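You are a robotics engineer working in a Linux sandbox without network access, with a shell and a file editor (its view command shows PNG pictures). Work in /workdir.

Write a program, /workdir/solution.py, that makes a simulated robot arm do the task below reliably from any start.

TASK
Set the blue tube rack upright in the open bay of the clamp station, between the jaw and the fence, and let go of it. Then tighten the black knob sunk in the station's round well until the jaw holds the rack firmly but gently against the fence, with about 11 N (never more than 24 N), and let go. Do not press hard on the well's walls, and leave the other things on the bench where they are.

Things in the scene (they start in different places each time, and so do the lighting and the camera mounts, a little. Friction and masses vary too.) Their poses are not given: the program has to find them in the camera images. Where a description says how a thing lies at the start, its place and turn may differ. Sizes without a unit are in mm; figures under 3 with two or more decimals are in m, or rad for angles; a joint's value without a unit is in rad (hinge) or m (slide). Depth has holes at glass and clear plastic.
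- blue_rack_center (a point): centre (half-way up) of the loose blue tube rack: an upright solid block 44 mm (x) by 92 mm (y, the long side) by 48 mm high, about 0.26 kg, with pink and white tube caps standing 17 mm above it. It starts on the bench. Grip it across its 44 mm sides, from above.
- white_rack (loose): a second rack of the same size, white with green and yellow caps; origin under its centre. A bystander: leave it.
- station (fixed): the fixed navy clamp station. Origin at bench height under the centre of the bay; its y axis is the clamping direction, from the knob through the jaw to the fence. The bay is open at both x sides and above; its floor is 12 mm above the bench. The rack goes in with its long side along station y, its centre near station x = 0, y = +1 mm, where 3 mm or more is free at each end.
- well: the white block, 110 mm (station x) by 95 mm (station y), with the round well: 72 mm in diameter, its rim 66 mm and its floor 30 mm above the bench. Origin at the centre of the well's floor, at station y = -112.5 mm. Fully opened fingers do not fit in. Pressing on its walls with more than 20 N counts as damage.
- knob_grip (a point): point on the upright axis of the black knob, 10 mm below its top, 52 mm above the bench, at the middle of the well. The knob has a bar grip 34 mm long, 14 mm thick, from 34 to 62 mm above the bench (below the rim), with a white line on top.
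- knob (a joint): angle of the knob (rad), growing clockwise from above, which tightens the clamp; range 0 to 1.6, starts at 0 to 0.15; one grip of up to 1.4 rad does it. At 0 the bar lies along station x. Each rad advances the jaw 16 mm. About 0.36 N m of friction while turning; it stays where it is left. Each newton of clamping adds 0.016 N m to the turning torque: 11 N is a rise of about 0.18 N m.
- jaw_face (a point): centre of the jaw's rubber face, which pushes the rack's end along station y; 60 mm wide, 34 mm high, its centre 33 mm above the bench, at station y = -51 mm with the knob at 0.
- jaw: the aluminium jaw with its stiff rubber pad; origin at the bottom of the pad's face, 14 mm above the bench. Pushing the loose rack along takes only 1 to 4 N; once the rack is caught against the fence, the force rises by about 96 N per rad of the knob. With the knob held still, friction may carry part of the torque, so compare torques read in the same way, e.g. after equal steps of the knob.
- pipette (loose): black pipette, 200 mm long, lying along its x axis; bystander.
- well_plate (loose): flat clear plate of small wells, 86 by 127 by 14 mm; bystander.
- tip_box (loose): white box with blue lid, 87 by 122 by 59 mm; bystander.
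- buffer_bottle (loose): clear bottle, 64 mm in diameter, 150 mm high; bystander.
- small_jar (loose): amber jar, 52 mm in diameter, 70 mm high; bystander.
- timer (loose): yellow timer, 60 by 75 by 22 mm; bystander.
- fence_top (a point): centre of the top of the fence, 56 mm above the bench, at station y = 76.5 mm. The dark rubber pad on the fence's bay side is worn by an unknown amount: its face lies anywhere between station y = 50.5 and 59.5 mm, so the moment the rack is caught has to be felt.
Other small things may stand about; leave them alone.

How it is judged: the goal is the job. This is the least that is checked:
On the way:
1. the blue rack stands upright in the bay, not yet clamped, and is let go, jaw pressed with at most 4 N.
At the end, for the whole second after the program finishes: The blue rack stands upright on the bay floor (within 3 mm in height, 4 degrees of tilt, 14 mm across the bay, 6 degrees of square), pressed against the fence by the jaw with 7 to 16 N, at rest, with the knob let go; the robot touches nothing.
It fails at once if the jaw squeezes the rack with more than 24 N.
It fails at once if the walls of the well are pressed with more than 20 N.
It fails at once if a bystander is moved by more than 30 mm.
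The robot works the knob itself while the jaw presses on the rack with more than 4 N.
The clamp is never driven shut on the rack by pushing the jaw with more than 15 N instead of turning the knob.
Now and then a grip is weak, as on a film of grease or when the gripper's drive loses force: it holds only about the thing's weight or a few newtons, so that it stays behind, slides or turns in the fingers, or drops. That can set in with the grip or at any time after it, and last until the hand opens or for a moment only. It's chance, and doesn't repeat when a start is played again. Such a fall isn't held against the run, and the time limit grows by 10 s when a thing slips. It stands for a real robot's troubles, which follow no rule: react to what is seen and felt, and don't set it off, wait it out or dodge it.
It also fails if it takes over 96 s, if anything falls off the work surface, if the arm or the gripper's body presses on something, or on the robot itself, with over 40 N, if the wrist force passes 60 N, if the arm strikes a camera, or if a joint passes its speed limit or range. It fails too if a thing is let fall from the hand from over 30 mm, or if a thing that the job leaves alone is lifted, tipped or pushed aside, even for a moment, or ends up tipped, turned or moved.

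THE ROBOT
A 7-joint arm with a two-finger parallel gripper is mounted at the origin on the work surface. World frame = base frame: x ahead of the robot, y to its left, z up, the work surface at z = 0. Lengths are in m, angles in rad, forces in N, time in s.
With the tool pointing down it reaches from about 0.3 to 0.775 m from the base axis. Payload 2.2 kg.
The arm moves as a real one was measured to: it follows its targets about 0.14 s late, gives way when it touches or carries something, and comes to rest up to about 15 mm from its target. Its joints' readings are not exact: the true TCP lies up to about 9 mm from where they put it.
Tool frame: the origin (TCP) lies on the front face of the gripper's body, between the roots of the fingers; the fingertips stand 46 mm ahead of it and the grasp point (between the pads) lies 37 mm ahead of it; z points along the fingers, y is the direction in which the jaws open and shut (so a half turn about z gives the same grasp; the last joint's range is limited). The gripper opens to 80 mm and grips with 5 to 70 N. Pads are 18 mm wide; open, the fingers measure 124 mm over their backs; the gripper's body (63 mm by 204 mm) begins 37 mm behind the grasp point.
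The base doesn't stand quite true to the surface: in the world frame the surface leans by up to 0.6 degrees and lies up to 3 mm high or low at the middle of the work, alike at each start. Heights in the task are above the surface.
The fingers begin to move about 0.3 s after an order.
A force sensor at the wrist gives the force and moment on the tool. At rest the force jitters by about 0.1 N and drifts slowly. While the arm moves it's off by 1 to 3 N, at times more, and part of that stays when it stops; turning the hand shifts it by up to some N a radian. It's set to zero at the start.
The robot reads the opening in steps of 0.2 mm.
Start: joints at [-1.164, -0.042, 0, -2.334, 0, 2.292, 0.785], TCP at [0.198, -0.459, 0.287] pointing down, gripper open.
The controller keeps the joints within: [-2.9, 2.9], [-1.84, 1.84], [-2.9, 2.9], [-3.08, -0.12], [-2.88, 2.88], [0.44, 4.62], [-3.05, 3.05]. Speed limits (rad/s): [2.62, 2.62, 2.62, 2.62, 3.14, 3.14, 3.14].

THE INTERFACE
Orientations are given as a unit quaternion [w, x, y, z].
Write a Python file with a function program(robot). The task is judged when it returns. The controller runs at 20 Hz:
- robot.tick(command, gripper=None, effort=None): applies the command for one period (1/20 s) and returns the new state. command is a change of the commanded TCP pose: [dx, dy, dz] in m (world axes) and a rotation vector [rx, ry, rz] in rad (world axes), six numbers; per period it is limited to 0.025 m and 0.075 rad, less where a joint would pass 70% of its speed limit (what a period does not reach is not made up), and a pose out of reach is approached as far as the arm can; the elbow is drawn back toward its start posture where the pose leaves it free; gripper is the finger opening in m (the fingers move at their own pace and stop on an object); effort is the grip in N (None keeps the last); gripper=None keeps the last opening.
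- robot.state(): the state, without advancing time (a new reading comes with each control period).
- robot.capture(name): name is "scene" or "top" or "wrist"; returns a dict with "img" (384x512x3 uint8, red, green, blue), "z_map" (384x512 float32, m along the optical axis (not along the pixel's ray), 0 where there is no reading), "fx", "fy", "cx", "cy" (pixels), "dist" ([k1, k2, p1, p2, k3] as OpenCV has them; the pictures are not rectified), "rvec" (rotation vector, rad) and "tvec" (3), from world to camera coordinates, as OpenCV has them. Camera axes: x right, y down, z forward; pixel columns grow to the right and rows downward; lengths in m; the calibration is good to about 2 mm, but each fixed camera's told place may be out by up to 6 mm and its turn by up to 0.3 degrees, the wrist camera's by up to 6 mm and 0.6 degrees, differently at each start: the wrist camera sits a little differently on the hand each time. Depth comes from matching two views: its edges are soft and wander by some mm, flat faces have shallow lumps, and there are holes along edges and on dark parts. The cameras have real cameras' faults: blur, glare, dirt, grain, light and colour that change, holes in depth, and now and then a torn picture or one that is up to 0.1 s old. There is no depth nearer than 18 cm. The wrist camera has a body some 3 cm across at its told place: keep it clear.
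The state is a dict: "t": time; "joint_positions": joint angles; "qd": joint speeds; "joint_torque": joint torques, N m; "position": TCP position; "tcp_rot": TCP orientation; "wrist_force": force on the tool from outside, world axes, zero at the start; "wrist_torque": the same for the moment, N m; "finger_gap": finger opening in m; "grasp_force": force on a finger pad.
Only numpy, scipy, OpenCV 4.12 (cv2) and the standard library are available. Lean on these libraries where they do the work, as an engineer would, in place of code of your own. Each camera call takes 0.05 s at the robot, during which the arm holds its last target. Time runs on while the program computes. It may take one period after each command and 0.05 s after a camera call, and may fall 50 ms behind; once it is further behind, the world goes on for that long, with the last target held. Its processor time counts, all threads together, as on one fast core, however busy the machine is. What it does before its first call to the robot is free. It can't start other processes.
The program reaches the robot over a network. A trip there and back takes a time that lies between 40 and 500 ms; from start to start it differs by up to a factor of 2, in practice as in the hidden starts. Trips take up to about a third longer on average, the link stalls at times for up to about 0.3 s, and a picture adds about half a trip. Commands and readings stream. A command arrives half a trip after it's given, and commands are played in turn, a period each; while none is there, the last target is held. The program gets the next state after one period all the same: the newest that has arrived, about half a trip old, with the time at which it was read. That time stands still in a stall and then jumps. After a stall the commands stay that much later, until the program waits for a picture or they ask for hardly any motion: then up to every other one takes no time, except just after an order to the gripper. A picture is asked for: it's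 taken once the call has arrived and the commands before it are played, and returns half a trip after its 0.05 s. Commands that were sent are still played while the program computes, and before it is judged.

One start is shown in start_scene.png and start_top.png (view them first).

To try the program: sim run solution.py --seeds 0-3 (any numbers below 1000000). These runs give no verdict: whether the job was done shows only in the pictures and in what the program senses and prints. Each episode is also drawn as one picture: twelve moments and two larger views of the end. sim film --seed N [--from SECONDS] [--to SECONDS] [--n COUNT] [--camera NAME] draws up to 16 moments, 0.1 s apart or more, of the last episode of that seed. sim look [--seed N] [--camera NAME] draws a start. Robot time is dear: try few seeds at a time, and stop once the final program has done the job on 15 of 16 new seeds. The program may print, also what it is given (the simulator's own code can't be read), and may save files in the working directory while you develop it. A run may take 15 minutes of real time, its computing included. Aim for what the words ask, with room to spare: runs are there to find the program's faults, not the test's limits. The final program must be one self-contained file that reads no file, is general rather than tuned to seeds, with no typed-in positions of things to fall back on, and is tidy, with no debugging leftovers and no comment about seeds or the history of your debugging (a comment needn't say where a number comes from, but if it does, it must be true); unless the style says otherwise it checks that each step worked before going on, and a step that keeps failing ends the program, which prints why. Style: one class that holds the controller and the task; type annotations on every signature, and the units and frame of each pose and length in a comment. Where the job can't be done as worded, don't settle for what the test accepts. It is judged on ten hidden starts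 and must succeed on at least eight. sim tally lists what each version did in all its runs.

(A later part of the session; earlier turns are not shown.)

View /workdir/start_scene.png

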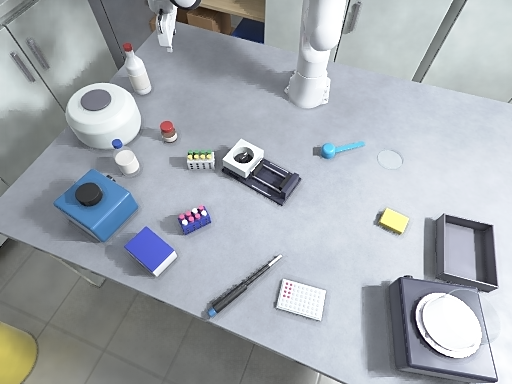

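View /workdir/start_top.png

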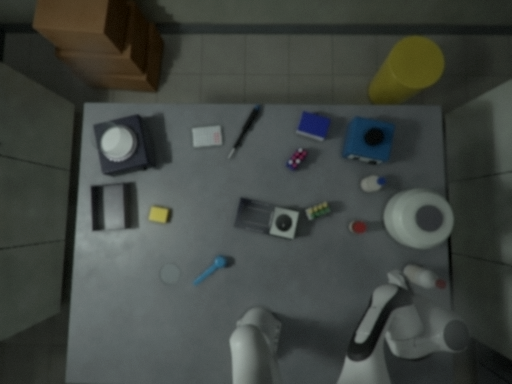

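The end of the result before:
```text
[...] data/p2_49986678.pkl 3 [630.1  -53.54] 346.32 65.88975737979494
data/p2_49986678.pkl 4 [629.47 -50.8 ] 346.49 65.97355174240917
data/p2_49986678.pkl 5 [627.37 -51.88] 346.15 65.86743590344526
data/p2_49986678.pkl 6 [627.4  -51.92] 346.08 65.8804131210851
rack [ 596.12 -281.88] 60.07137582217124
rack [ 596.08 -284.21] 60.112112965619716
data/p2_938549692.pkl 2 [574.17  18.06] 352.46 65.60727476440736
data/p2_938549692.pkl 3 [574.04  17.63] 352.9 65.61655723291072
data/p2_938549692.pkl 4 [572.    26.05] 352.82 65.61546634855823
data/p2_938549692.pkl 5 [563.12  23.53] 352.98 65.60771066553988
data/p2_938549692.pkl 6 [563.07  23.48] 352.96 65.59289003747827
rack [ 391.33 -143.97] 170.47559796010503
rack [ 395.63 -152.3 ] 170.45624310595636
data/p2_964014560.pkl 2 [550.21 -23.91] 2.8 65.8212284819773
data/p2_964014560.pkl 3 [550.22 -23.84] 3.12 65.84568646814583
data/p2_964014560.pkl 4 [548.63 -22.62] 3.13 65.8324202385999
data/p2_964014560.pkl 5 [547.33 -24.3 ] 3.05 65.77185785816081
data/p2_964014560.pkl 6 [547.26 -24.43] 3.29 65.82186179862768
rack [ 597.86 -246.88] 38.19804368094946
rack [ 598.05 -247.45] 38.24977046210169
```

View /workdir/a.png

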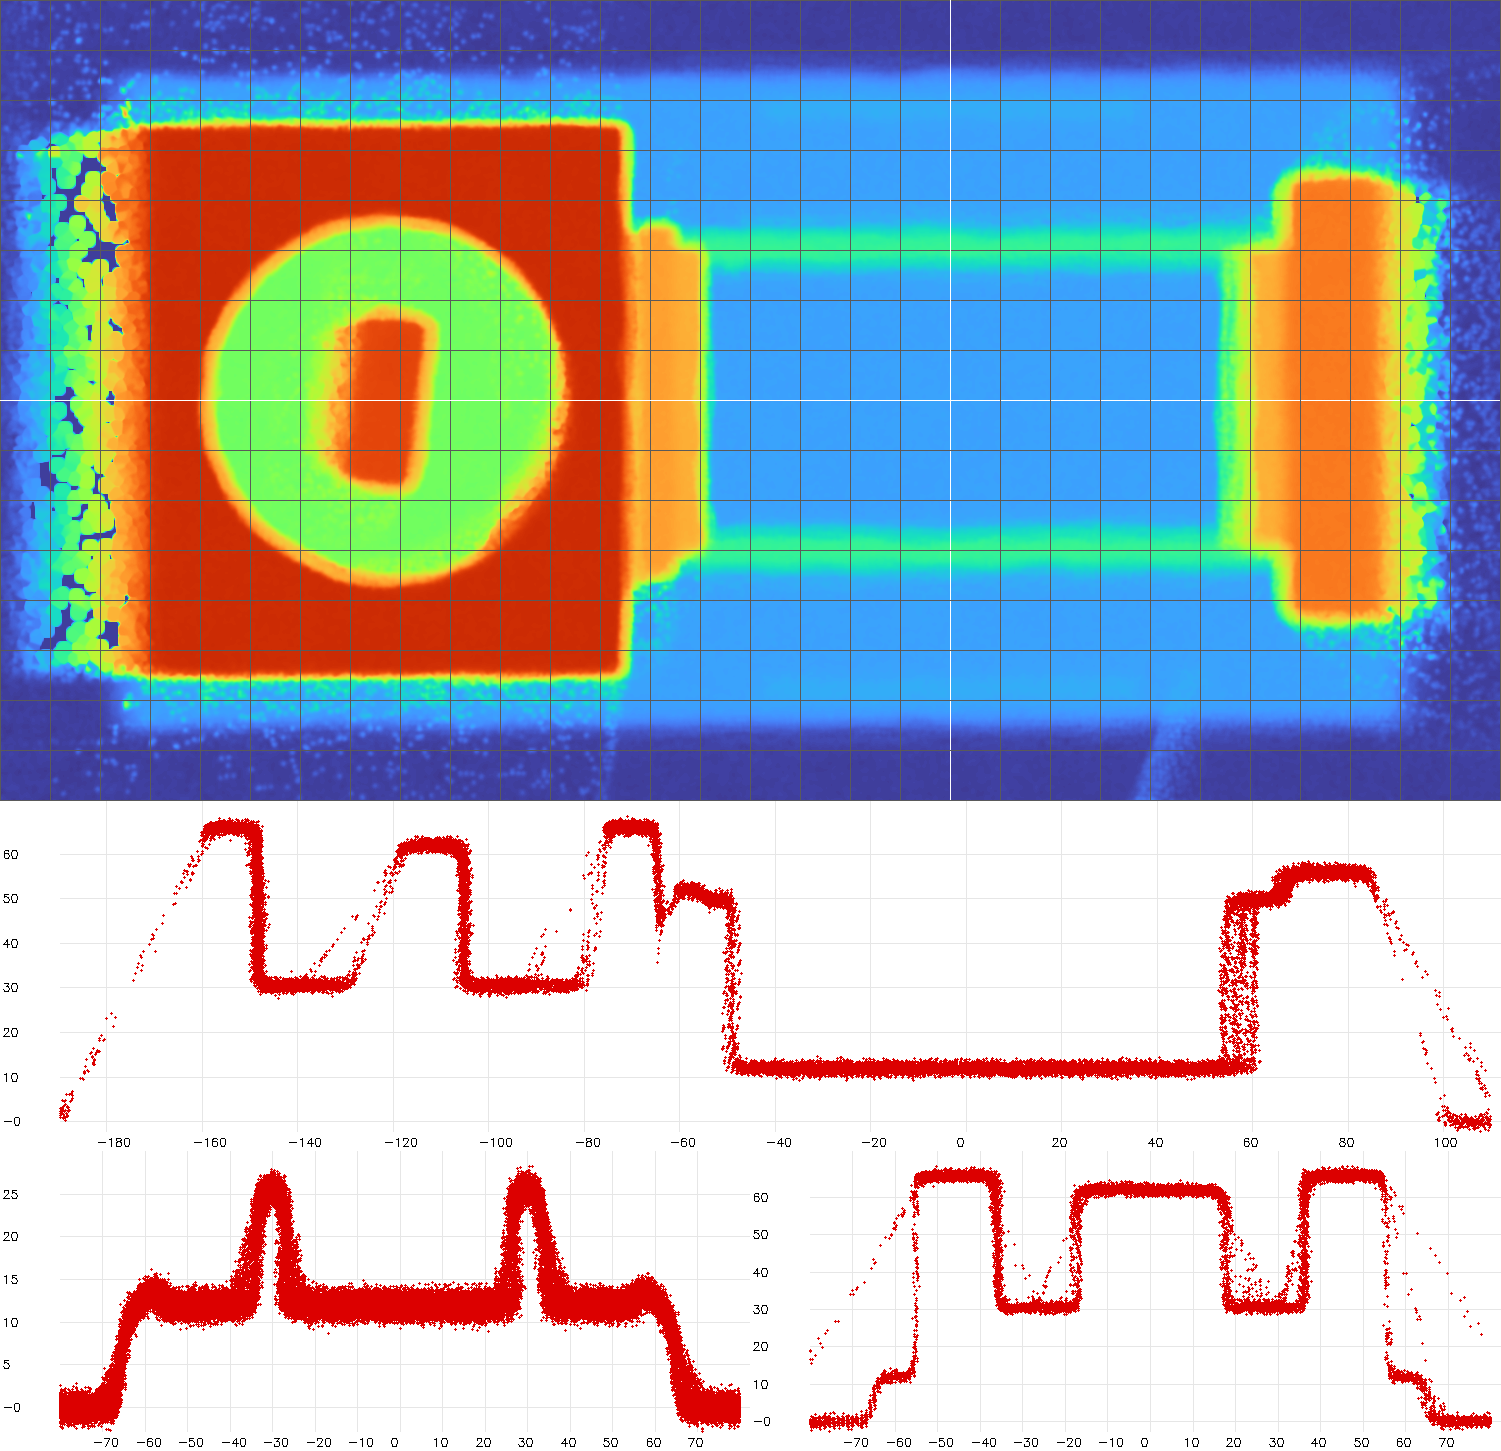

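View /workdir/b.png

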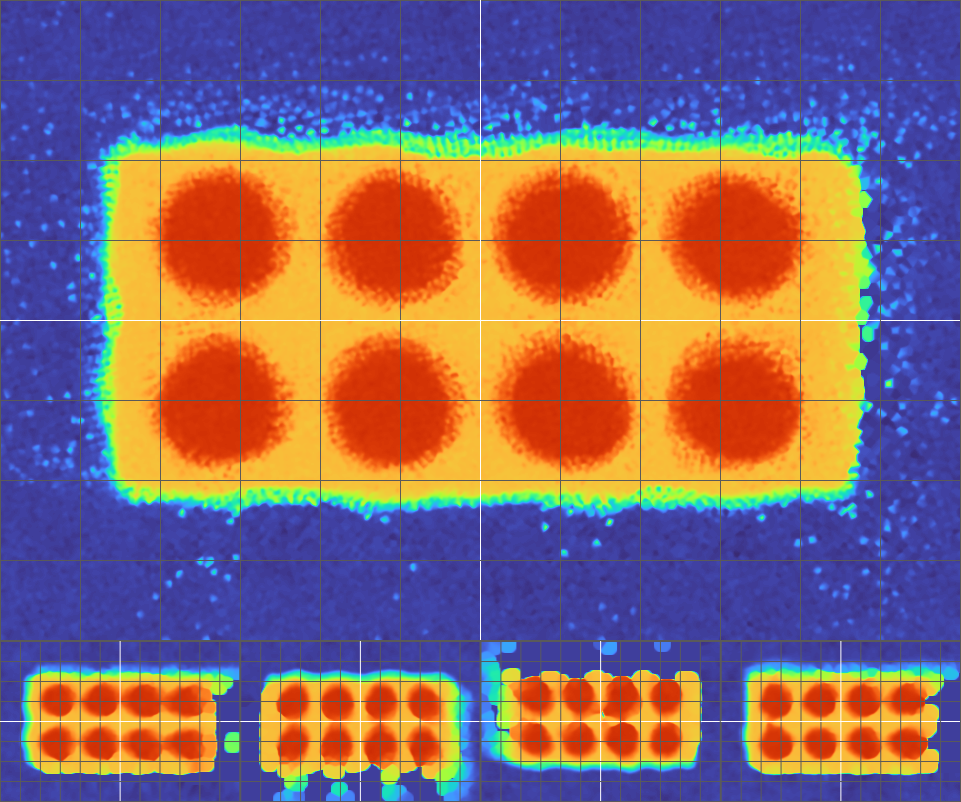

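```bash
cd /workdir; cat > solution.py <<'E'
"""Set the blue tube rack in the clamp station's bay and tighten the clamp on it by feel.

Units: m, rad, s, N and N m throughout.
Frames: "world" is the robot's base frame as the joint readings give it. The station and rack
frames have z up and their origin under the thing's centre (the station's under its bay's centre).
A pose is [x, y, z, tilt_x, tilt_y, yaw] in the world frame: a turn by yaw about z, then a tilt by
the rotation vector (tilt_x, tilt_y, 0). The hand's pose is that of the TCP, with no tilt when the
fingers point straight down and with the jaws closing along its y axis; its yaw is not wrapped.
"""
from collections import deque
from typing import Any, Callable, Optional, Sequence

import cv2
import numpy as np
from scipy.optimize import least_squares
from scipy.spatial.transform import Rotation

Array = np.ndarray
Shape = Callable[[Array], Array]  # points (m, the thing's frame) -> one length (m) for each

PERIOD = 0.05  # s
ARM_LAG = 0.14  # s
FINGERS_DOWN = Rotation.from_euler("x", np.pi)  # tool frame -> the frame of the hand's pose
ALL_AXES = np.ones(6)
ALL_BUT_Z = np.array([1.0, 1.0, 0.0, 1.0, 1.0, 1.0])
WRIST_RANGE = 2.8  # rad, the part of the last joint's range that is used
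WORK_AREA = (0.2, -0.5, 0.85, 0.5)  # m, world: least x and y, greatest x and y that are searched
ATTEMPTS = 4

# Station, m, station frame.
KNOB_Y = -0.1125
BAY_FLOOR = 0.012
JAW_Y = -0.051  # the jaw's face with the knob at 0
PAD_Y = (0.0505, 0.0595)  # the range in which the face of the fence's pad lies
JAW_PITCH = 0.016  # m of jaw travel per rad of the knob, and so N m of torque per N of clamping
CLAMP_STIFFNESS = 96.0  # N per rad of the knob

# Rack and knob sizes, m.
RACK_WIDTH, RACK_LENGTH, RACK_HEIGHT, CAP_HEIGHT = 0.044, 0.092, 0.048, 0.065
BAR_WIDTH = 0.014

# Heights of the TCP, m, above the origin of the thing that is looked at or handled.
VIEW_HEIGHT = 0.26
CARRY_HEIGHT = 0.17
RACK_GRIP_HEIGHT = 0.076
KNOB_GRIP_HEIGHT = 0.090
HOVER_HEIGHT = 0.125

RACK_OPENING, KNOB_OPENING = 0.066, 0.028  # m between the fingers on the way in
RACK_EFFORT, KNOB_EFFORT = 45.0, 70.0  # N


class RackClamper:
    """The arm's controller, the perception and the steps of the task."""

    def __init__(self, robot: Any) -> None:
        self.robot = robot
        self.state = robot.state()
        self.goal = np.zeros(6)  # pose (world) at which the hand is wanted
        self.goal = self.hand()
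        self.target = self.goal.copy()  # pose (world) last commanded
        self.trim = np.zeros(6)  # target minus goal: makes up for friction and sag
        self.trims: deque = deque(maxlen=40)  # the latest changes of the trim
        self.forces: deque = deque([self.state["wrist_force"]], maxlen=6)  # N, world axes
        self.lag = 8  # periods from a command until its effect is read
        # rad: the last joint's angle is this, plus the hand's azimuth, minus the hand's yaw.
        self.wrist_zero = (self.state["joint_positions"][6] + self.goal[5]
                           - np.arctan2(self.goal[1], self.goal[0]))
        self.rays: dict[str, Array] = {}  # per camera: each pixel's ray, camera frame, z = 1
        self.mount = np.zeros(6)  # the wrist camera's true place in its told frame: m, rotvec
        self.station = np.zeros(6)  # pose (world)
        self.pad_y = PAD_Y[0]  # m, station frame
        self.knob_angle = 0.0  # rad, clockwise
        self.turning: list[tuple[float, float]] = []  # knob angle (rad) and torque (N m)

    # ------------------------------------------------------------------ poses and shapes

    @staticmethod
    def rotation(pose: Array) -> Rotation:
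        """The rotation from a pose's frame to the world frame."""
        return Rotation.from_rotvec([pose[3], pose[4], 0.0]) * Rotation.from_rotvec([0, 0, pose[5]])

    @classmethod
    def offset(cls, pose: Array, shift: Sequence[float], turn: float = 0.0) -> Array:
        """The pose (world) moved by shift (m, its own frame) and turned about its z (rad)."""
        return np.r_[pose[:3] + cls.rotation(pose).apply(shift), pose[3:5], pose[5] + turn]

    @classmethod
    def local(cls, points: Array, pose: Array) -> Array:
        """Points (m, world) in the frame of the pose."""
        return (points - pose[:3]) @ cls.rotation(pose).as_matrix()

    @staticmethod
    def wrap(angle: float, period: float = 2 * np.pi) -> float:
        """The angle (rad) brought to within half a period of zero."""
        return (angle + period / 2) % period - period / 2

    @staticmethod
    def solid(*outside: Array) -> Array:
        """Signed distance (m) from a solid, given the distances outside its square-set faces."""
        stack = np.array(outside)
        return np.linalg.norm(np.maximum(stack, 0), axis=0) + np.minimum(stack.max(axis=0), 0)

    @classmethod
    def station_distance(cls, points: Array) -> Array:
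        """Signed distance (m) of points (station frame) from the well's block and the fence."""
        x, y, z = points.T
        block = cls.solid(abs(x) - 0.055, abs(y - KNOB_Y) - 0.0475, z - 0.066)
        well = cls.solid(np.hypot(x, y - KNOB_Y) - 0.036, 0.030 - z)
        fence = cls.solid(abs(x) - 0.045, abs(y - 0.0765) - 0.009, z - 0.056)
        return np.minimum(np.maximum(block, -well), fence)

    @staticmethod
    def station_height(points: Array) -> Array:
        """Height (m) of the station over x, y (station frame); NaN away from it."""
        x, y = points.T[:2]
        height = np.full(len(x), np.nan)
        for half_width, start, end, top in (
                (0.075, -0.180, 0.105, 0.0), (0.065, -0.165, 0.090, BAY_FLOOR),
                (0.035, -0.065, JAW_Y, 0.050), (0.030, 0.055, 0.068, 0.050),
                (0.045, 0.068, 0.085, 0.056), (0.055, -0.160, -0.065, 0.066)):
            height[(abs(x) < half_width) & (y > start) & (y < end)] = top
        height[np.hypot(x, y - KNOB_Y) < 0.036] = 0.034
        return height

    @staticmethod
    def cap_distance(points: Array) -> Array:
        """Signed distance (m) of x, y (rack frame) from the rim of the nearest tube cap."""
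        x, y = points.T[:2]
        return np.hypot(abs(x) - 0.0105, abs(abs(y) - 0.0213) - 0.0107) - 0.008

    @classmethod
    def rack_distance(cls, points: Array) -> Array:
        """Signed distance (m) of points (rack frame) from the rack with its caps."""
        x, y, z = points.T
        block = cls.solid(abs(x) - RACK_WIDTH / 2, abs(y) - RACK_LENGTH / 2, z - RACK_HEIGHT)
        return np.minimum(block, cls.solid(cls.cap_distance(points), z - CAP_HEIGHT))

    @classmethod
    def rack_height(cls, points: Array) -> Array:
        """Height (m) of the rack over x, y (rack frame); NaN away from it."""
        x, y = points.T[:2]
        outside = np.maximum(abs(x) - RACK_WIDTH / 2, abs(y) - RACK_LENGTH / 2)
        return np.select([cls.cap_distance(points) < 0, outside < 0, outside < 0.005],
                         [CAP_HEIGHT, RACK_HEIGHT, 0.015], np.nan)

    @classmethod
    def bar_distance(cls, points: Array) -> Array:
        """Signed distance (m) of points (knob frame, z from the bench) from the knob's bar."""
        x, y, z = points.T
        return cls.solid(abs(x) - 0.017, abs(y) - BAR_WIDTH / 2, z - 0.062)

    # ------------------------------------------------------------------ arm control

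    def hand(self) -> Array:
        """The hand's measured pose (world), with its yaw in the same turn as the goal's."""
        turn = Rotation.from_quat(np.roll(self.state["tcp_rot"], -1)) * FINGERS_DOWN
        x, y, z, w = turn.as_quat()
        yaw = self.goal[5] + self.wrap(2 * np.arctan2(z, w) - self.goal[5])
        tilt = (turn * Rotation.from_rotvec([0, 0, -yaw])).as_rotvec()
        return np.r_[self.state["position"], tilt[:2], yaw]

    def step(self, gripper: Optional[float] = None, effort: Optional[float] = None) -> None:
        """Command the trimmed goal for one period; gripper in m, effort in N."""
        target = self.goal + self.trim
        turn = (self.rotation(target) * self.rotation(self.target).inv()).as_rotvec()
        self.state = self.robot.tick(np.r_[target[:3] - self.target[:3], turn], gripper, effort)
        self.target = target
        self.forces.append(self.state["wrist_force"])

    def wait(self, seconds: float) -> None:
        """Hold the target."""
        for _ in range(round(seconds / PERIOD)):
            self.step()

    def rest(self) -> None:
        """Hold the target until the commands under way have been played and the hand is still."""
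        self.wait(self.lag * PERIOD)
        for _ in range(20):
            time, pose = self.state["t"], self.hand()
            self.step()
            change = abs(self.hand() - pose)
            if self.state["t"] > time and change[:3].max() < 2e-4 and change[3:].max() < 1e-3:
                break
        self.trims.clear()

    def correct(self, axes: Array) -> None:
        """Trim the pose error on the given axes, less the corrections that are still under way."""
        pending = sum(list(self.trims)[-self.lag:], np.zeros(6))
        change = 0.25 * axes * (self.goal - self.hand() - pending)
        limit = np.array([0.025, 0.025, 0.025, 0.08, 0.08, 0.08])  # m and rad
        trim = np.clip(self.trim + change, -limit, limit)
        self.trims.append(trim - self.trim)
        self.trim = trim

    def glide(self, pose: Array, speed: float = 0.3) -> None:
        """Send the hand smoothly to a pose (world) at a mean speed (m/s), without waiting."""
        start, trim = self.goal.copy(), self.trim.copy()
        seconds = max(np.linalg.norm(pose[:3] - start[:3]) / speed,
                      np.linalg.norm(pose[3:] - start[3:]) / 0.95, 0.5)
        for share in np.linspace(0, 1, int(seconds / PERIOD) + 2)[1:]:
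            share = share * share * (3 - 2 * share)
            self.goal, self.trim = start + share * (pose - start), (1 - share) * trim
            self.step()

    def settle(self, tolerance: float) -> None:
        """Bring the hand to within the tolerance (m) of its goal, sideways."""
        self.rest()
        good = 0
        for _ in range(80):
            self.correct(ALL_AXES)
            self.step()
            error = abs(self.hand() - self.goal)
            close = error[:2].max() < tolerance and error[2] < 0.003 and error[3:].max() < 0.008
            good = good + 1 if close else 0
            if good >= 3:
                return
        if error[:3].max() > 0.004:
            raise RuntimeError("the arm does not settle on its goal")

    def force(self, count: int = 6) -> Array:
        """The mean of the latest wrist force readings (N, world axes)."""
        return np.mean(list(self.forces)[-count:], axis=0)

    def lower(self, depth: float, speed: float, free: float) -> bool:
        """Lower the hand along its axis by depth (m) at speed (m/s); True if it meets something.

        free is the upward wrist force (N) that is read without contact.
        """
        down = self.rotation(self.goal).apply([0, 0, -1])
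        count = max(1, round(depth / speed / PERIOD))
        for index in range(count + self.lag):
            if index < count:
                self.goal[:3] += down * depth / count
            self.correct(ALL_BUT_Z)
            self.step()
            if self.force(2)[2] - free > 2.5:
                self.rest()
                if self.force()[2] - free > 2.0:
                    return True
        return False

    def rise(self, height: float, speed: float = 0.15) -> None:
        """Raise the hand along its axis until it is at the height (m) above the station's foot."""
        climb = height - self.local(self.goal[:3], self.station)[2]
        if climb > 0:
            self.glide(self.offset(self.goal, [0, 0, climb]), speed)

    def grip(self, opening: float, effort: float) -> None:
        """Order an opening (m) and an effort (N), and wait until the fingers have stopped."""
        self.step(opening, effort)
        self.wait(0.25 + self.lag * PERIOD)
        still = 0
        for _ in range(50):
            before = self.state
            self.step()
            if self.state["t"] > before["t"]:
                moved = abs(self.state["finger_gap"] - before["finger_gap"]) > 3e-4
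                still = 0 if moved else still + 1
            if still >= 3:
                return

    def holds(self, width: float, effort: float) -> bool:
        """Whether the fingers press on a thing of the width (m) with about the effort (N)."""
        return (abs(self.state["finger_gap"] - width) < 0.003
                and self.state["grasp_force"] > 0.5 * effort)

    def half_turns(self, pose: Array, sweep: float = 0.0) -> list[Array]:
        """The hand poses (world) that equal this one but for half turns, nearest first.

        Only those are given from which the last joint can still turn clockwise by sweep (rad).
        """
        poses = []
        for yaw in self.wrap(pose[5], np.pi) + np.pi * np.arange(-2, 3):
            wrist = self.wrist_zero + np.arctan2(pose[1], pose[0]) - yaw
            if -WRIST_RANGE < wrist < WRIST_RANGE - sweep:
                poses.append(np.r_[pose[:5], yaw])
        return sorted(poses, key=lambda option: abs(option[5] - self.goal[5]))

    # ------------------------------------------------------------------ perception

    def capture(self, name: str) -> tuple[Array, Array, Array]:
        """A camera's points (m, world), their colours, and its told place (4x4, to world)."""
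        picture = self.robot.capture(name)
        self.state = self.robot.state()
        depth = picture["z_map"]
        if name not in self.rays:
            rows, columns = np.indices(depth.shape, dtype=np.float32)
            lens = np.array([[picture["fx"], 0, picture["cx"]], [0, picture["fy"], picture["cy"]],
                             [0, 0, 1]])
            flat = cv2.undistortPointsIter(
                np.dstack([columns, rows]).reshape(-1, 1, 2), lens, np.asarray(picture["dist"]),
                None, None, (cv2.TERM_CRITERIA_COUNT, 15, 0))
            self.rays[name] = np.dstack([flat.reshape(*depth.shape, 2), np.ones_like(depth)])
        told = np.linalg.inv(self.matrix(np.r_[np.ravel(picture["tvec"]), np.ravel(picture["rvec"])]))
        place = told @ self.matrix(self.mount) if name == "wrist" else told
        seen = depth > 0
        points = (self.rays[name][seen] * depth[seen, None]) @ place[:3, :3].T + place[:3, 3]
        return points, picture["img"][seen], told

    @staticmethod
    def matrix(motion: Array) -> Array:
        """The 4x4 matrix of a shift (m) and a rotation vector (rad)."""
        matrix = np.eye(4)
        matrix[:3, :3], matrix[:3, 3] = Rotation.from_rotvec(motion[3:]).as_matrix(), motion[:3]
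        return matrix

    @staticmethod
    def bench_plane(points: Array) -> Array:
        """The bench as z = a x + b y + c (m, world), fitted to the points that lie on it."""
        low = points[abs(points[:, 2]) < 0.03][::7]
        if len(low) < 500:
            raise RuntimeError("the bench is not in view")
        terms = np.c_[low[:, :2], np.ones(len(low))]
        near = np.ones(len(low), bool)
        for band in (0.012, 0.008, 0.005, 0.004, 0.003, 0.003):  # m
            plane = np.linalg.lstsq(terms[near], low[near, 2], rcond=None)[0]
            near = abs(terms @ plane - low[:, 2]) < band
        return plane

    @staticmethod
    def flatten(points: Array, plane: Array) -> Array:
        """The points (m, world) with z replaced by the height above the plane."""
        return np.c_[points[:, :2], points[:, 2] - points[:, :2] @ plane[:2] - plane[2]]

    @staticmethod
    def on_plane(place: Array, plane: Array) -> Array:
        """The pose (world) of a thing that stands on the plane at x, y (m) and yaw (rad)."""
        x, y, yaw = place
        return np.array([x, y, plane @ [x, y, 1], plane[1], -plane[0], yaw])

    @staticmethod
    def grid(points: Array, values: Array, area: Sequence[float], cell: float, blur: float) -> Array:
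        """The values summed over square cells (m) of an area (m, world), blurred (m)."""
        shape = (round((area[2] - area[0]) / cell), round((area[3] - area[1]) / cell))
        index = np.floor((points[:, :2] - area[:2]) / cell).astype(int)
        inside = ((index >= 0) & (index < shape)).all(axis=1)
        sums = np.bincount(np.ravel_multi_index(index[inside].T, shape), values[inside],
                           shape[0] * shape[1])
        return cv2.GaussianBlur(sums.reshape(shape).astype(np.float32), (0, 0), blur / cell)

    def match(self, points: Array, height: Shape, radius: float, area: Sequence[float],
              cell: float, yaws: Array, reach: float = np.inf) -> tuple[Array, float]:
        """Where a height template of the radius (m) best fits flattened points in the area.

        Gives x, y (m, world) and yaw, at most reach (m) from the area's middle, and the rms
        misfit (m).
        """
        counts = self.grid(points, np.ones(len(points)), area, cell, 0.7 * cell)
        heights = self.grid(points, np.clip(points[:, 2], 0, 0.1), area, cell, 0.7 * cell)
        heights /= counts + 1e-4
        seen = (counts > 0.05).astype(np.float32)
        size = round(radius / cell)
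        cells = np.c_[(np.indices((2 * size + 1,) * 2).reshape(2, -1).T - size) * cell,
                      np.zeros((2 * size + 1) ** 2)]
        centres = (np.moveaxis(np.indices(heights.shape), 0, -1) + 0.5) * cell + area[:2]
        far = np.linalg.norm(centres - centres.mean(axis=(0, 1)), axis=-1) > reach
        best, least = np.zeros(3), np.inf
        for yaw in yaws:
            template = height(self.local(cells, np.r_[np.zeros(5), yaw])).reshape(2 * size + 1, -1)
            mask = np.isfinite(template).astype(np.float32)
            template = np.nan_to_num(template).astype(np.float32)
            # A cell without depth counts as one that is off by 20 mm.
            cost = (cv2.filter2D(seen * heights ** 2 + (1 - seen) * 0.02 ** 2, -1, mask)
                    - 2 * cv2.filter2D(seen * heights, -1, template)
                    + cv2.filter2D(seen, -1, template ** 2)) / mask.sum()
            cost[far] = np.inf
            if cost.min() < least:
                least = cost.min()
                best = np.r_[centres[np.unravel_index(cost.argmin(), cost.shape)], yaw]
        return best, float(np.sqrt(max(least, 0)))

    def fit(self, points: Array, distance: Shape, pose: Array, free: list[int],
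            lowest: float) -> tuple[Array, int]:
        """Refine the free terms of a pose (world) so that the shape meets the points (m, world).

        Points below lowest (m, the thing's frame) are left out. Also gives how many lie on it.
        """
        pose = pose.copy()
        inner = self.local(points, pose)
        points = points[inner[:, 2] > lowest - 0.01]

        def misfit(terms: Array, chosen: Array) -> Array:
            pose[free] = terms
            return distance(self.local(chosen, pose))

        for band in (0.008, 0.003):  # m
            inner = self.local(points, pose)
            chosen = points[(abs(distance(inner)) < band) & (inner[:, 2] > lowest)]
            if len(chosen) < 50:
                return pose, 0
            pose[free] = least_squares(
                lambda terms: 1000 * misfit(terms, chosen[::len(chosen) // 2500 + 1]), pose[free],
                loss="cauchy", x_scale=np.array([0.001] * 3 + [0.02] * 3)[free], max_nfev=20,
                ftol=1e-4).x
        return pose, int((abs(misfit(pose[free], chosen)) < 0.0015).sum())

    @staticmethod
    def rack_colours(colours: Array) -> tuple[Array, Array]:
        """Which colours (RGB) are the pink of the rack's caps, and which the blue of its block."""
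        red, green, blue = colours.astype(np.float32).T
        total = red + green + blue + 20
        pink = (red - green > 0.06 * total) & (blue - green > 0.015 * total) & (red > 0.9 * blue)
        return pink, blue - np.maximum(red, green) > 0.08 * total

    def spot_rack(self, points: Array, colours: Array) -> Optional[Array]:
        """x, y (m, world) at which raised pink and blue meet among flattened points, if any."""
        raised = (points[:, 2] > 0.02) & (points[:, 2] < 0.16)
        cell = 0.005  # m
        total = self.grid(points, np.ones(len(points)), WORK_AREA, cell, 0.02) + 0.1
        pink, blue = (self.grid(points[raised], mask, WORK_AREA, cell, 0.02)
                      for mask in self.rack_colours(colours[raised]))
        score = np.sqrt(pink * blue) / total
        if score.max() < 0.06:
            return None
        return (np.array(np.unravel_index(score.argmax(), score.shape)) + 0.5) * cell + WORK_AREA[:2]

    def overview(self) -> tuple[Array, Array]:
        """Flattened points (m, world) of the work area from the fixed cameras, and their colours."""
        clouds, paints = [], []
        for name in ("scene", "top"):
            points, colours, _ = self.capture(name)
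            inside = ((points[:, :2] > WORK_AREA[:2]) & (points[:, :2] < WORK_AREA[2:])).all(axis=1)
            clouds.append(self.flatten(points[inside], self.bench_plane(points[inside])))
            paints.append(colours[inside])
        return np.vstack(clouds), np.vstack(paints)

    def measure_station(self) -> tuple[Array, Array, Array]:
        """The station's pose (world) in a wrist picture, the points on it, and the camera's place."""
        self.rest()
        for _ in range(ATTEMPTS):
            points, _, camera = self.capture("wrist")
            plane = self.bench_plane(points)
            x, y = self.station[:2]
            points = points[np.hypot(points[:, 0] - x, points[:, 1] - y) < 0.22]
            place, _ = self.match(self.flatten(points, plane), self.station_height, 0.2,
                                  (x - 0.24, y - 0.24, x + 0.24, y + 0.24), 0.004,
                                  self.station[5] + np.arange(-3, 4) * 0.04, reach=0.035)
            pose, _ = self.fit(points, self.station_distance, self.on_plane(place, plane),
                               [0, 1, 5], 0.036)
            pose, count = self.fit(points, self.station_distance,
                                   self.on_plane(pose[[0, 1, 5]], plane), [0, 1, 5], 0.036)
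            if count > 3000:
                return pose, points, camera
        raise RuntimeError("the wrist camera cannot make out the station")

    def measure_clamp(self, pose: Array, points: Array) -> None:
        """Read the knob's angle from points (m, world) on the station, seen at the pose."""
        knob = self.offset(pose, [0, KNOB_Y, 0])
        inner = self.local(points, knob)
        on_bar = (np.hypot(inner[:, 0], inner[:, 1]) < 0.024) & (inner[:, 2] > 0.04)
        top = inner[on_bar & (inner[:, 2] > 0.058), :2]
        if len(top) < 60:
            return
        x, y = np.linalg.eigh(np.cov(top.T))[1][:, -1]
        bar, _ = self.fit(points[on_bar], self.bar_distance,
                          self.offset(knob, [0, 0, 0], np.arctan2(y, x)), [0, 1, 5], 0.04)
        self.knob_angle = 0.8 + self.wrap(pose[5] - bar[5] - 0.8, np.pi)

    def measure_pad(self, inner: Array) -> None:
        """Read the place of the face of the fence's pad from points (m, station frame)."""
        x, y, z = inner.T
        face = y[(abs(x) < 0.022) & (y > 0.044) & (y < 0.066) & (z > 0.02) & (z < 0.044)]
        if len(face) > 40:
            self.pad_y = float(np.clip(np.median(face), *PAD_Y))

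    def measure_rack(self) -> Optional[Array]:
        """The rack's pose (world) from the wrist camera; None if it is not seen standing."""
        for _ in range(2):
            points, colours, _ = self.capture("wrist")
            plane = self.bench_plane(points)
            flat = self.flatten(points, plane)
            spot = self.spot_rack(flat, colours)
            if spot is None:
                continue
            near = np.linalg.norm(points[:, :2] - spot, axis=1) < 0.1
            points, flat = points[near], flat[near]
            pink, _ = self.rack_colours(colours[near])
            caps = flat[pink & (np.linalg.norm(flat[:, :2] - spot, axis=1) < 0.06)]
            if len(caps) < 100:
                continue
            foot = np.percentile(caps[:, 2], 65) - CAP_HEIGHT  # m above the bench
            x, y = caps[:, :2].mean(axis=0)
            place, _ = self.match(flat - [0, 0, foot], self.rack_height, 0.058,
                                  (x - 0.08, y - 0.08, x + 0.08, y + 0.08), 0.002,
                                  np.arange(0, np.pi, 0.1), reach=0.025)
            pose = self.offset(self.on_plane(place, plane), [0, 0, foot])
            for _ in range(2):
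                pose, count = self.fit(points, self.rack_distance, pose, list(range(6)), 0.02)
            on_caps = abs(self.rack_distance(self.local(points[pink], pose))) < 0.002
            if count > 1200 and on_caps.sum() > 0.7 * len(caps):
                return pose
        return None

    # ------------------------------------------------------------------ the task

    def survey(self) -> Array:
        """Find the station roughly with the fixed cameras; gives the rack's x, y (m, world)."""
        for _ in range(ATTEMPTS):
            points, colours = self.overview()
            place, misfit = self.match(points, self.station_height, 0.2, WORK_AREA, 0.005,
                                       np.arange(-np.pi, np.pi, 0.1))
            spot = self.spot_rack(points, colours)
            if misfit < 0.015 and spot is not None:
                self.station = self.on_plane(place, np.zeros(3))
                return spot
        raise RuntimeError("the fixed cameras do not show the station and the blue rack")

    def time_link(self) -> None:
        """Estimate the loop's lag from the time a picture takes: 0.05 s and one and a half trips."""
        times = []
        for _ in range(3):
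            self.robot.capture("wrist")
            times.append(self.robot.state()["t"])
        trip = max(np.diff(times).min() - PERIOD, 0.04) / 1.5
        self.lag = round((1.3 * trip + ARM_LAG) / PERIOD) + 2

    def station_view(self) -> Array:
        """The hand pose (world) from which the wrist camera sees the whole station."""
        return self.offset(self.station, [0, -0.04, VIEW_HEIGHT])

    def calibrate(self) -> None:
        """Find the station and the wrist camera's true mount from two views half a turn apart."""
        views = self.half_turns(self.station_view())
        if len(views) < 2:
            views.append(self.offset(views[0], [0, 0, 0], np.pi / 2))
        sightings = []
        for view in views[:2]:
            self.glide(view)
            pose, points, camera = self.measure_station()
            self.measure_pad(self.local(points, pose))
            self.measure_clamp(pose, points)
            seen = self.matrix(np.r_[pose[:3], self.rotation(pose).as_rotvec()])
            sightings.append((camera, np.linalg.inv(camera) @ seen))
        marks = np.array([[x, y, 0.04, 1] for x in (-0.1, 0.1) for y in (-0.14, 0.06)]).T  # m, station

        def placed(mount: Array) -> list[Array]:
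            return [camera @ self.matrix(mount) @ seen for camera, seen in sightings]

        def misfit(mount: Array) -> Array:
            first, second = placed(mount)
            spread = np.array([0.004] * 3 + [0.006] * 3)  # m and rad: how far the mount may be out
            return np.r_[((first - second) @ marks)[:3].ravel() / 0.0005, mount / spread]

        self.mount = least_squares(misfit, np.zeros(6), x_scale=0.005).x
        if abs(misfit(self.mount)[:-6]).max() > 6:
            raise RuntimeError("the two views of the station do not agree")
        station = np.mean(placed(self.mount), axis=0)
        self.station = np.r_[station[:3, 3], -station[1, 2], station[0, 2],
                             np.arctan2(station[1, 0], station[0, 0])]

    def find_rack(self, spot: Optional[Array]) -> Array:
        """The rack's pose (world), looked for at x, y (m, world) or else with the fixed cameras."""
        for _ in range(ATTEMPTS):
            if spot is None:
                spot = self.spot_rack(*self.overview())
            if spot is not None:
                view = self.offset(self.station, [*self.local(np.r_[spot, 0], self.station)[:2],
                                                  VIEW_HEIGHT])
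                view[5] = np.clip(self.goal[5], -1.0, 2.0)
                self.glide(view)
                self.rest()
                rack = self.measure_rack()
                if rack is not None:
                    return rack
            spot = None
        raise RuntimeError("the blue rack is not to be seen standing on its foot")

    def pick(self, rack: Array) -> bool:
        """Grip the rack at its pose (world) and lift it a little; False if it does not come."""
        hover = self.half_turns(self.offset(rack, [0, 0, HOVER_HEIGHT], np.pi / 2))[0]
        self.step(RACK_OPENING, RACK_EFFORT)
        self.glide(self.offset(hover, [0, 0, 0.05]))
        self.glide(hover, 0.1)
        self.settle(0.001)
        blocked = self.lower(HOVER_HEIGHT - RACK_GRIP_HEIGHT, 0.04, self.force()[2])
        if blocked:
            print("the fingers met something on the way down to the rack")
            return False
        self.wait(0.2)
        empty = self.force()[2]
        self.grip(0.0, RACK_EFFORT)
        if self.holds(RACK_WIDTH, RACK_EFFORT):
            start = self.goal.copy()
            self.glide(self.offset(start, [0, 0, 0.018]), 0.04)
            self.rest()
            print("weight", empty - self.force(4)[2], self.state["finger_gap"], self.state["grasp_force"])
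            if self.holds(RACK_WIDTH, RACK_EFFORT) and empty - self.force(4)[2] > 1.5:
                return True
            self.glide(start, 0.04)
            self.rest()
        print("the grip on the rack is weak")
        self.grip(RACK_OPENING, RACK_EFFORT)
        return False

    def place(self) -> bool:
        """Carry the held rack to the bay, set it down and let go; False if it was lost."""
        middle = (JAW_Y + JAW_PITCH * self.knob_angle + self.pad_y) / 2  # m, station y
        seat = self.offset(self.station, [0, middle, BAY_FLOOR + RACK_GRIP_HEIGHT], np.pi / 2)
        seat = self.half_turns(seat)[0]
        self.rise(CARRY_HEIGHT)
        self.glide(self.offset(seat, [0, 0, CARRY_HEIGHT - BAY_FLOOR - RACK_GRIP_HEIGHT]), 0.2)
        self.glide(self.offset(seat, [0, 0, 0.06]), 0.05)
        self.settle(0.0007)
        if self.state["finger_gap"] < RACK_WIDTH - 0.004:
            print("the rack fell from the hand")
            return False
        hanging = self.force()[2]
        touched = self.lower(0.056, 0.025, hanging) or self.lower(0.016, 0.01, hanging)
        height = self.local(self.hand()[:3], seat)[2]
        print("touch", touched, height, self.force()[2] - hanging, self.local(self.hand()[:3], seat))
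        if not touched or height > 0.022:
            raise RuntimeError("the rack does not go down into the bay")
        self.grip(RACK_OPENING, RACK_EFFORT)
        return True

    def knob_pose(self, height: float) -> Array:
        """The hand pose (world) square to the knob's bar, at a height (m) above the bench."""
        pose = self.offset(self.station, [0, KNOB_Y, height], -self.knob_angle)
        return self.half_turns(pose, sweep=1.45 - self.knob_angle)[0]

    def in_bay(self, rack: Array, station: Array) -> bool:
        """Whether a rack stands upright and square on the floor of a station's bay (poses, world)."""
        x, y, z = self.local(rack[:3], station)
        print("rack in station", np.round([x, y, z], 4), np.round(rack[3:5] - station[3:5], 3), self.wrap(rack[5] - station[5], np.pi))
        return bool(abs(x) < 0.007 and abs(y) < 0.016 and abs(z - BAY_FLOOR) < 0.003
                    and np.linalg.norm(rack[3:5] - station[3:5]) < 0.06
                    and abs(self.wrap(rack[5] - station[5], np.pi)) < 0.07)

    def inspect(self) -> tuple[Optional[Array], bool]:
        """Look at the station: the rack's pose (world), if seen, and whether it is in the bay."""
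        self.rise(HOVER_HEIGHT + 0.02, 0.08)
        view = self.station_view()
        view[5] = self.knob_pose(0)[5] + self.knob_angle
        self.glide(view)
        pose, points, _ = self.measure_station()
        self.measure_clamp(pose, points)
        print("station again", np.round(pose - self.station, 4), "knob", self.knob_angle)
        rack = self.measure_rack()
        return rack, rack is not None and self.in_bay(rack, pose)

    def load_rack(self, spot: Array) -> None:
        """Bring the rack, first seen at x, y (m, world), into the bay."""
        rack = self.find_rack(spot)
        for _ in range(ATTEMPTS):
            if not self.pick(rack):
                self.rise(VIEW_HEIGHT)
                rack = self.find_rack(rack[:2])
                continue
            self.place()
            seen, seated = self.inspect()
            if seated:
                return
            rack = self.find_rack(None if seen is None else seen[:2])
        raise RuntimeError("the rack could not be set in the bay")

    def tighten(self) -> None:
        hover = self.knob_pose(HOVER_HEIGHT)
        self.step(KNOB_OPENING, KNOB_EFFORT)
        self.glide(self.offset(hover, [0, 0, 0.03]))
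        self.glide(hover, 0.06)
        self.settle(0.0008)
        if self.lower(HOVER_HEIGHT - KNOB_GRIP_HEIGHT, 0.025, self.force()[2]):
            raise RuntimeError("blocked at knob")
        self.wait(0.3)
        zero = self.state["wrist_torque"][2]
        f0, p0 = self.force(), self.hand()
        self.grip(0.0, KNOB_EFFORT)
        print("knob grip", self.state["finger_gap"], self.state["grasp_force"], np.round(self.force() - f0, 2), np.round(self.local(self.hand()[:3], p0), 4), np.round(self.hand() - self.goal, 4))
        yaw0 = self.goal[5] + self.knob_angle
        catch = (self.pad_y - RACK_LENGTH - JAW_Y) / JAW_PITCH
        print("catch", catch)
        for _ in range(500):
            angle = yaw0 - self.hand()[5]
            torque = self.state["wrist_torque"][2] - zero
            self.turning.append((angle, torque))
            data = np.array(self.turning)
            base = data[(data[:, 0] > angle - 0.28) & (data[:, 0] < angle - 0.12), 1]
            if angle > 0.5 and len(base) > 3 and data[-3:, 1].mean() - np.median(base) > 0.11:
                break
            if angle > 1.35:
                break
            self.goal[5] -= PERIOD * (0.2 if yaw0 - self.goal[5] < catch - 0.25 else 0.06)
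            self.step()
        self.wait(2)
        self.glide(self.offset(self.goal, [0, 0, 0], 0.03)) if False else None
        for _ in range(10):
            self.goal[5] += 0.004
            self.step()
        self.rest()
        self.grip(KNOB_OPENING, KNOB_EFFORT)
        self.inspect()

    def run(self) -> None:
        """Do the whole task."""
        self.time_link()
        spot = self.survey()
        self.calibrate()
        print("lag", self.lag, "mount", np.round(self.mount, 4), "station", np.round(self.station, 4), "pad", self.pad_y, "knob", self.knob_angle)
        self.load_rack(spot)
        self.tighten()


def program(robot: Any) -> None:
    """Entry point."""
    try:
        RackClamper(robot).run()
    except RuntimeError as error:
        print(f"stopped: {error}")
E
cat > dev/wrap.py <<'E'

import pickle as _pk, time as _tm, traceback as _tb
class _Rec:
    def __init__(s,r): s.r=r; s.log=[]; s.caps=[]; s.o=None
    def state(s): return s.r.state()
    def tick(s,c,g=None,e=None):
        st=s.r.tick(c,g,e); s.log.append((dict(st),s.o.goal.copy(),s.o.trim.copy(),g)); return st
    def capture(s,n):
        c=s.r.capture(n); s.caps.append((n,c,dict(s.r.state()))); return c
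def program(robot):
    r=_Rec(robot); o=RackClamper(r); r.o=o
    try: (globals().get('dev_run') or RackClamper.run)(o)
    except RuntimeError as e: print('stopped:',e)
    except Exception: print(_tb.format_exc())
    tag=f"{o.station[0]*1e3:.0f}_{o.station[1]*1e3:.0f}"
    print('tag',tag,'t',robot.state()['t'])
    _pk.dump((r.log,r.caps,{k:v for k,v in o.__dict__.items() if k not in('robot','rays')}),open(f'/workdir/data/r_{tag}.pkl','wb'))
E
cat > dev/off.py <<'E'
import sys,pickle,glob,time,numpy as np
sys.path.insert(0,'.');from solution import *
np.set_printoptions(precision=4,suppress=True,linewidth=170)
class Fake:
    def __init__(s,st): s.st=st;s.q=[]
    def state(s): return s.st
    def capture(s,n):
        n,c,s.st=s.q.pop(0) if len(s.q)>1 else s.q[0];return c
if __name__=='__main__':
  for f in sorted(glob.glob('data/p2*')):
    log,caps=pickle.load(open(f,'rb'));r=Fake(caps[0][2]);o=RackClamper(r);o.rest=lambda:0;o.glide=lambda *a:0
    om=o.match
    def m(*a,**k):
        x=om(*a,**k);print('  match',x);return x
    o.match=m;of=o.fit
    def ft(*a,**k):
        x=of(*a,**k);print('  fit',x);return x
    o.fit=ft
    t=time.process_time();r.q=caps[:2];print(o.survey(),time.process_time()-t)
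    t=time.process_time();r.q=[caps[2],caps[5]];o.calibrate();print('mount',o.mount,o.station,o.pad_y,o.knob_angle,time.process_time()-t)
    o.fit=of;o.match=om
    r.q=[caps[4]];print('mid',o.measure_station()[0]-o.station)
    for k in(7,8):
        t=time.process_time();r.q=[caps[k]];print('rack',o.measure_rack(),time.process_time()-t)
E
OMP_NUM_THREADS=1 OPENBLAS_NUM_THREADS=1 python3 dev/off.py
```

```text
  match (array([ 0.4525,  0.0475, -0.2416]), 0.011304969899356365)
[ 0.6625 -0.2375] 0.444846344
  match (array([ 0.4425,  0.0455, -0.2416]), 0.016467895358800888)
  fit (array([ 0.4438,  0.0459, -0.0022,  0.001 ,  0.0222, -0.2406]), 9008)
  fit (array([ 0.4437,  0.0458, -0.0023,  0.001 ,  0.0222, -0.2407]), 9001)
  fit (array([ 0.4168, -0.063 , -0.0018,  0.001 ,  0.0222,  2.766 ]), 614)
  match (array([ 0.4545,  0.0455, -0.2416]), 0.016170646995306015)
  fit (array([ 0.4515,  0.0478, -0.0022,  0.0069,  0.0202, -0.2426]), 9168)
  fit (array([ 0.4516,  0.0478, -0.0021,  0.0069,  0.0202, -0.243 ]), 9180)
  fit (array([ 0.4244, -0.061 , -0.0023,  0.0069,  0.0202,  2.8783]), 625)
mount [-0.001  -0.0032 -0.0011  0.0003 -0.0029 -0.0007] [ 0.4476  0.0469 -0.0022  0.004   0.0212 -0.2422] 0.054855652010460894 0.02030772063870434 0.192878067
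mid [ 0.0008  0.0005 -0.0001 -0.0006 -0.0018  0.0027]
rack [ 0.6535 -0.2326 -0.0069  0.0113  0.0136  2.9522] 0.1255377230000001
rack [ 0.6535 -0.234  -0.0068  0.0044  0.0118  2.9503] 0.1228392490000001
  match (array([ 0.6575,  0.0525, -0.2416]), 0.010505211539566517)
[ 0.5875 -0.2825] 0.44854982
  match (array([ 0.6555,  0.0585, -0.2416]), 0.016362017020583153)
  fit (array([ 0.6564,  0.0558, -0.0079,  0.0098,  0.0214, -0.2366]), 8806)
  fit (array([ 0.6563,  0.0558, -0.0079,  0.0098,  0.0214, -0.2364]), 8804)
  fit (array([ 0.6311, -0.0535, -0.0084,  0.0098,  0.0214,  2.7856]), 604)
  match (array([ 0.6555,  0.0545, -0.2416]), 0.01609615981578827)
  fit (array([ 0.6542,  0.0573, -0.0084,  0.003 ,  0.0175, -0.2413]), 9180)
  fit (array([ 0.6542,  0.0573, -0.0084,  0.003 ,  0.0175, -0.2415]), 9167)
  fit (array([ 0.6267, -0.0512, -0.0082,  0.003 ,  0.0175,  2.8001]), 662)
mount [-0.0013  0.002   0.0007  0.0026  0.0026  0.001 ] [ 0.6553  0.0565 -0.0084  0.0064  0.0194 -0.2391] 0.0595 0.10000167010131045 0.194476329
mid [ 0.0005  0.0008 -0.0001 -0.0003 -0.0001 -0.003 ]
rack [ 0.5954 -0.2829 -0.0108  0.0168  0.018   1.0477] 0.12508147299999983
rack [ 0.5944 -0.2834 -0.0107  0.0086  0.0237  1.0657] 0.12610280399999985
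  match (array([ 0.5875,  0.1275, -0.1416]), 0.010430404916405678)
[ 0.3975 -0.1475] 0.45722112300000006
  match (array([ 0.5855,  0.1295, -0.1416]), 0.016062235459685326)
  fit (array([ 0.5873,  0.1292, -0.0033,  0.0044,  0.0191, -0.1177]), 8806)
  fit (array([ 0.5872,  0.1293, -0.0034,  0.0044,  0.0191, -0.1172]), 8827)
  fit (array([ 0.5738,  0.018 , -0.0036,  0.0044,  0.0191,  2.8842]), 619)
  match (array([ 0.5775,  0.1335, -0.1016]), 0.01569524221122265)
  fit (array([ 0.5769,  0.135 , -0.0037,  0.0053,  0.02  , -0.1239]), 9374)
  fit (array([ 0.577 ,  0.1349, -0.0037,  0.0053,  0.02  , -0.1245]), 9375)
  fit (array([ 0.5636,  0.0232, -0.004 ,  0.0053,  0.02  ,  2.8639]), 661)
mount [-0.0023  0.005   0.0018 -0.0005 -0.0002  0.0001] [ 0.5821  0.1321 -0.0035  0.0048  0.0195 -0.121 ] 0.0584392233159816 0.15318313608135647 0.20227279200000003
mid [ 0.001   0.0002 -0.0001 -0.0004 -0.0006 -0.0033]
rack [ 0.3899 -0.1494 -0.0033  0.0087  0.0176  2.9844] 0.12824560699999976
rack [ 0.3903 -0.1493 -0.0033  0.0084  0.0174  2.976 ] 0.12312431899999998
  match (array([0.5475, 0.0825, 0.0584]), 0.010782149620354176)
[ 0.5975 -0.2425] 0.4693552919999999
  match (array([0.5455, 0.0885, 0.0184]), 0.016164641827344894)
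  fit (array([0.5434, 0.0882, 0.0014, 0.0103, 0.023 , 0.061 ]), 9181)
  fit (array([0.5434, 0.0881, 0.0015, 0.0103, 0.023 , 0.0614]), 9175)
  fit (array([ 0.5509, -0.024 ,  0.0002,  0.0103,  0.023 ,  3.0933]), 659)
  match (array([0.5455, 0.0845, 0.0584]), 0.016131844371557236)
  fit (array([ 0.5407,  0.0878,  0.0006, -0.0001,  0.0173,  0.058 ]), 9799)
  fit (array([ 0.5407,  0.0878,  0.0007, -0.0001,  0.0173,  0.0583]), 9762)
  fit (array([ 0.5472, -0.0244,  0.0006, -0.0001,  0.0173,  3.1372]), 672)
mount [-0.0015  0.002   0.0007  0.0023  0.005   0.0019] [0.5421 0.0879 0.0008 0.0051 0.0201 0.0597] 0.05733259310970251 0.06269217226300428 0.21570656199999982
mid [ 0.0007  0.0004 -0.0001 -0.0007 -0.0004 -0.0059]
rack [ 0.598  -0.2483 -0.0028  0.0114  0.0145  0.6644] 0.1428076589999998
rack [ 0.5971 -0.2483 -0.0028  0.0063  0.0223  0.6686] 0.1289337279999998
```

```bash
cd /workdir; sed -i 's/misfit < 0.015/misfit < 0.018/' solution.py; cat solution.py dev/wrap.py > dev/t.py; sim run dev/t.py --seeds 0-1
```

```text
seed 0: ran (57.63 s, 1.31 s of it while the program computed)
  peaks (forces smoothed over 0.04 s; joint_speed as a share of its limit): {'wrist_N': 15.05, 'joint_speed': 0.52}
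  printed:
    lag 6 mount [-0.0038 -0.0018 -0.0006  0.0025  0.0089  0.0038] station [ 0.4543  0.1002  0.      0.0028  0.0208 -0.2793] pad 0.05742532761751087 knob 0.01894160417919477
    weight 3.2133582495337407 0.043609999999999996 44.98545527458191
    touch True 0.008985510360762552 4.018727038405822 [ 0.00094061 -0.00173707  0.00898551]
    station again [-0.0002 -0.      0.0001 -0.0002  0.0003  0.0006] knob -0.022067382229043586
    rack in station [ 0.001  -0.0004  0.012 ] [0.001 0.008] -0.0006064019420630729
    knob grip 0.01372 69.63858246803284 [-0.7   6.48  1.3 ] [-0.     -0.0019  0.0001] [ 0.0012  0.0017 -0.0001  0.0016 -0.0003  0.0031]
    catch 1.0265829760944292
    station again [-0.0001 -0.0001  0.      0.      0.0004 -0.0018] knob 1.1106633003076658
    rack in station [0.0005 0.0118 0.012 ] [0.003 0.008] 0.003363051747197865
    tag 454_100 t 56.3
seed 1: ran (54.42 s, 1.4 s of it while the program computed)
  peaks (forces smoothed over 0.04 s; joint_speed as a share of its limit): {'wrist_N': 10.42, 'joint_speed': 0.44}
  printed:
    lag 7 mount [ 0.0024 -0.0007 -0.0003  0.0022  0.0029  0.0006] station [0.5471 0.2687 0.0013 0.002  0.0188 0.2835] pad 0.052835148480240485 knob 0.1014652364475721
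    weight 1.9545045896844433 0.043609999999999996 44.997119307518005
    touch True 0.004925105579744996 3.9115039020858493 [ 0.00021439 -0.00085515  0.00492511]
    station again [-0.0002 -0.0003 -0.0002 -0.0002 -0.     -0.0022] knob 0.12490892589689495
    rack in station [-0.0005  0.001   0.0115] [-0.004  0.009] 0.004255529164118421
    knob grip 0.01372 69.98165130615234 [-0.11 -2.44  0.68] [-0.     -0.0008  0.    ] [ 0.0006  0.001   0.0017  0.0018 -0.0004  0.0008]
    catch 0.7396967800150301
    station again [-0.     -0.0004 -0.0003 -0.0006  0.0001 -0.0036] knob 0.8080021104605015
    rack in station [-0.0005  0.0073  0.0115] [-0.003  0.011] -0.0006000494685269864
    tag 547_269 t 53.025
seed 0 drawn, picture: /workdir/pics/film_8_0.png
seed 1 drawn, picture: /workdir/pics/film_8_1.png
2 run
```

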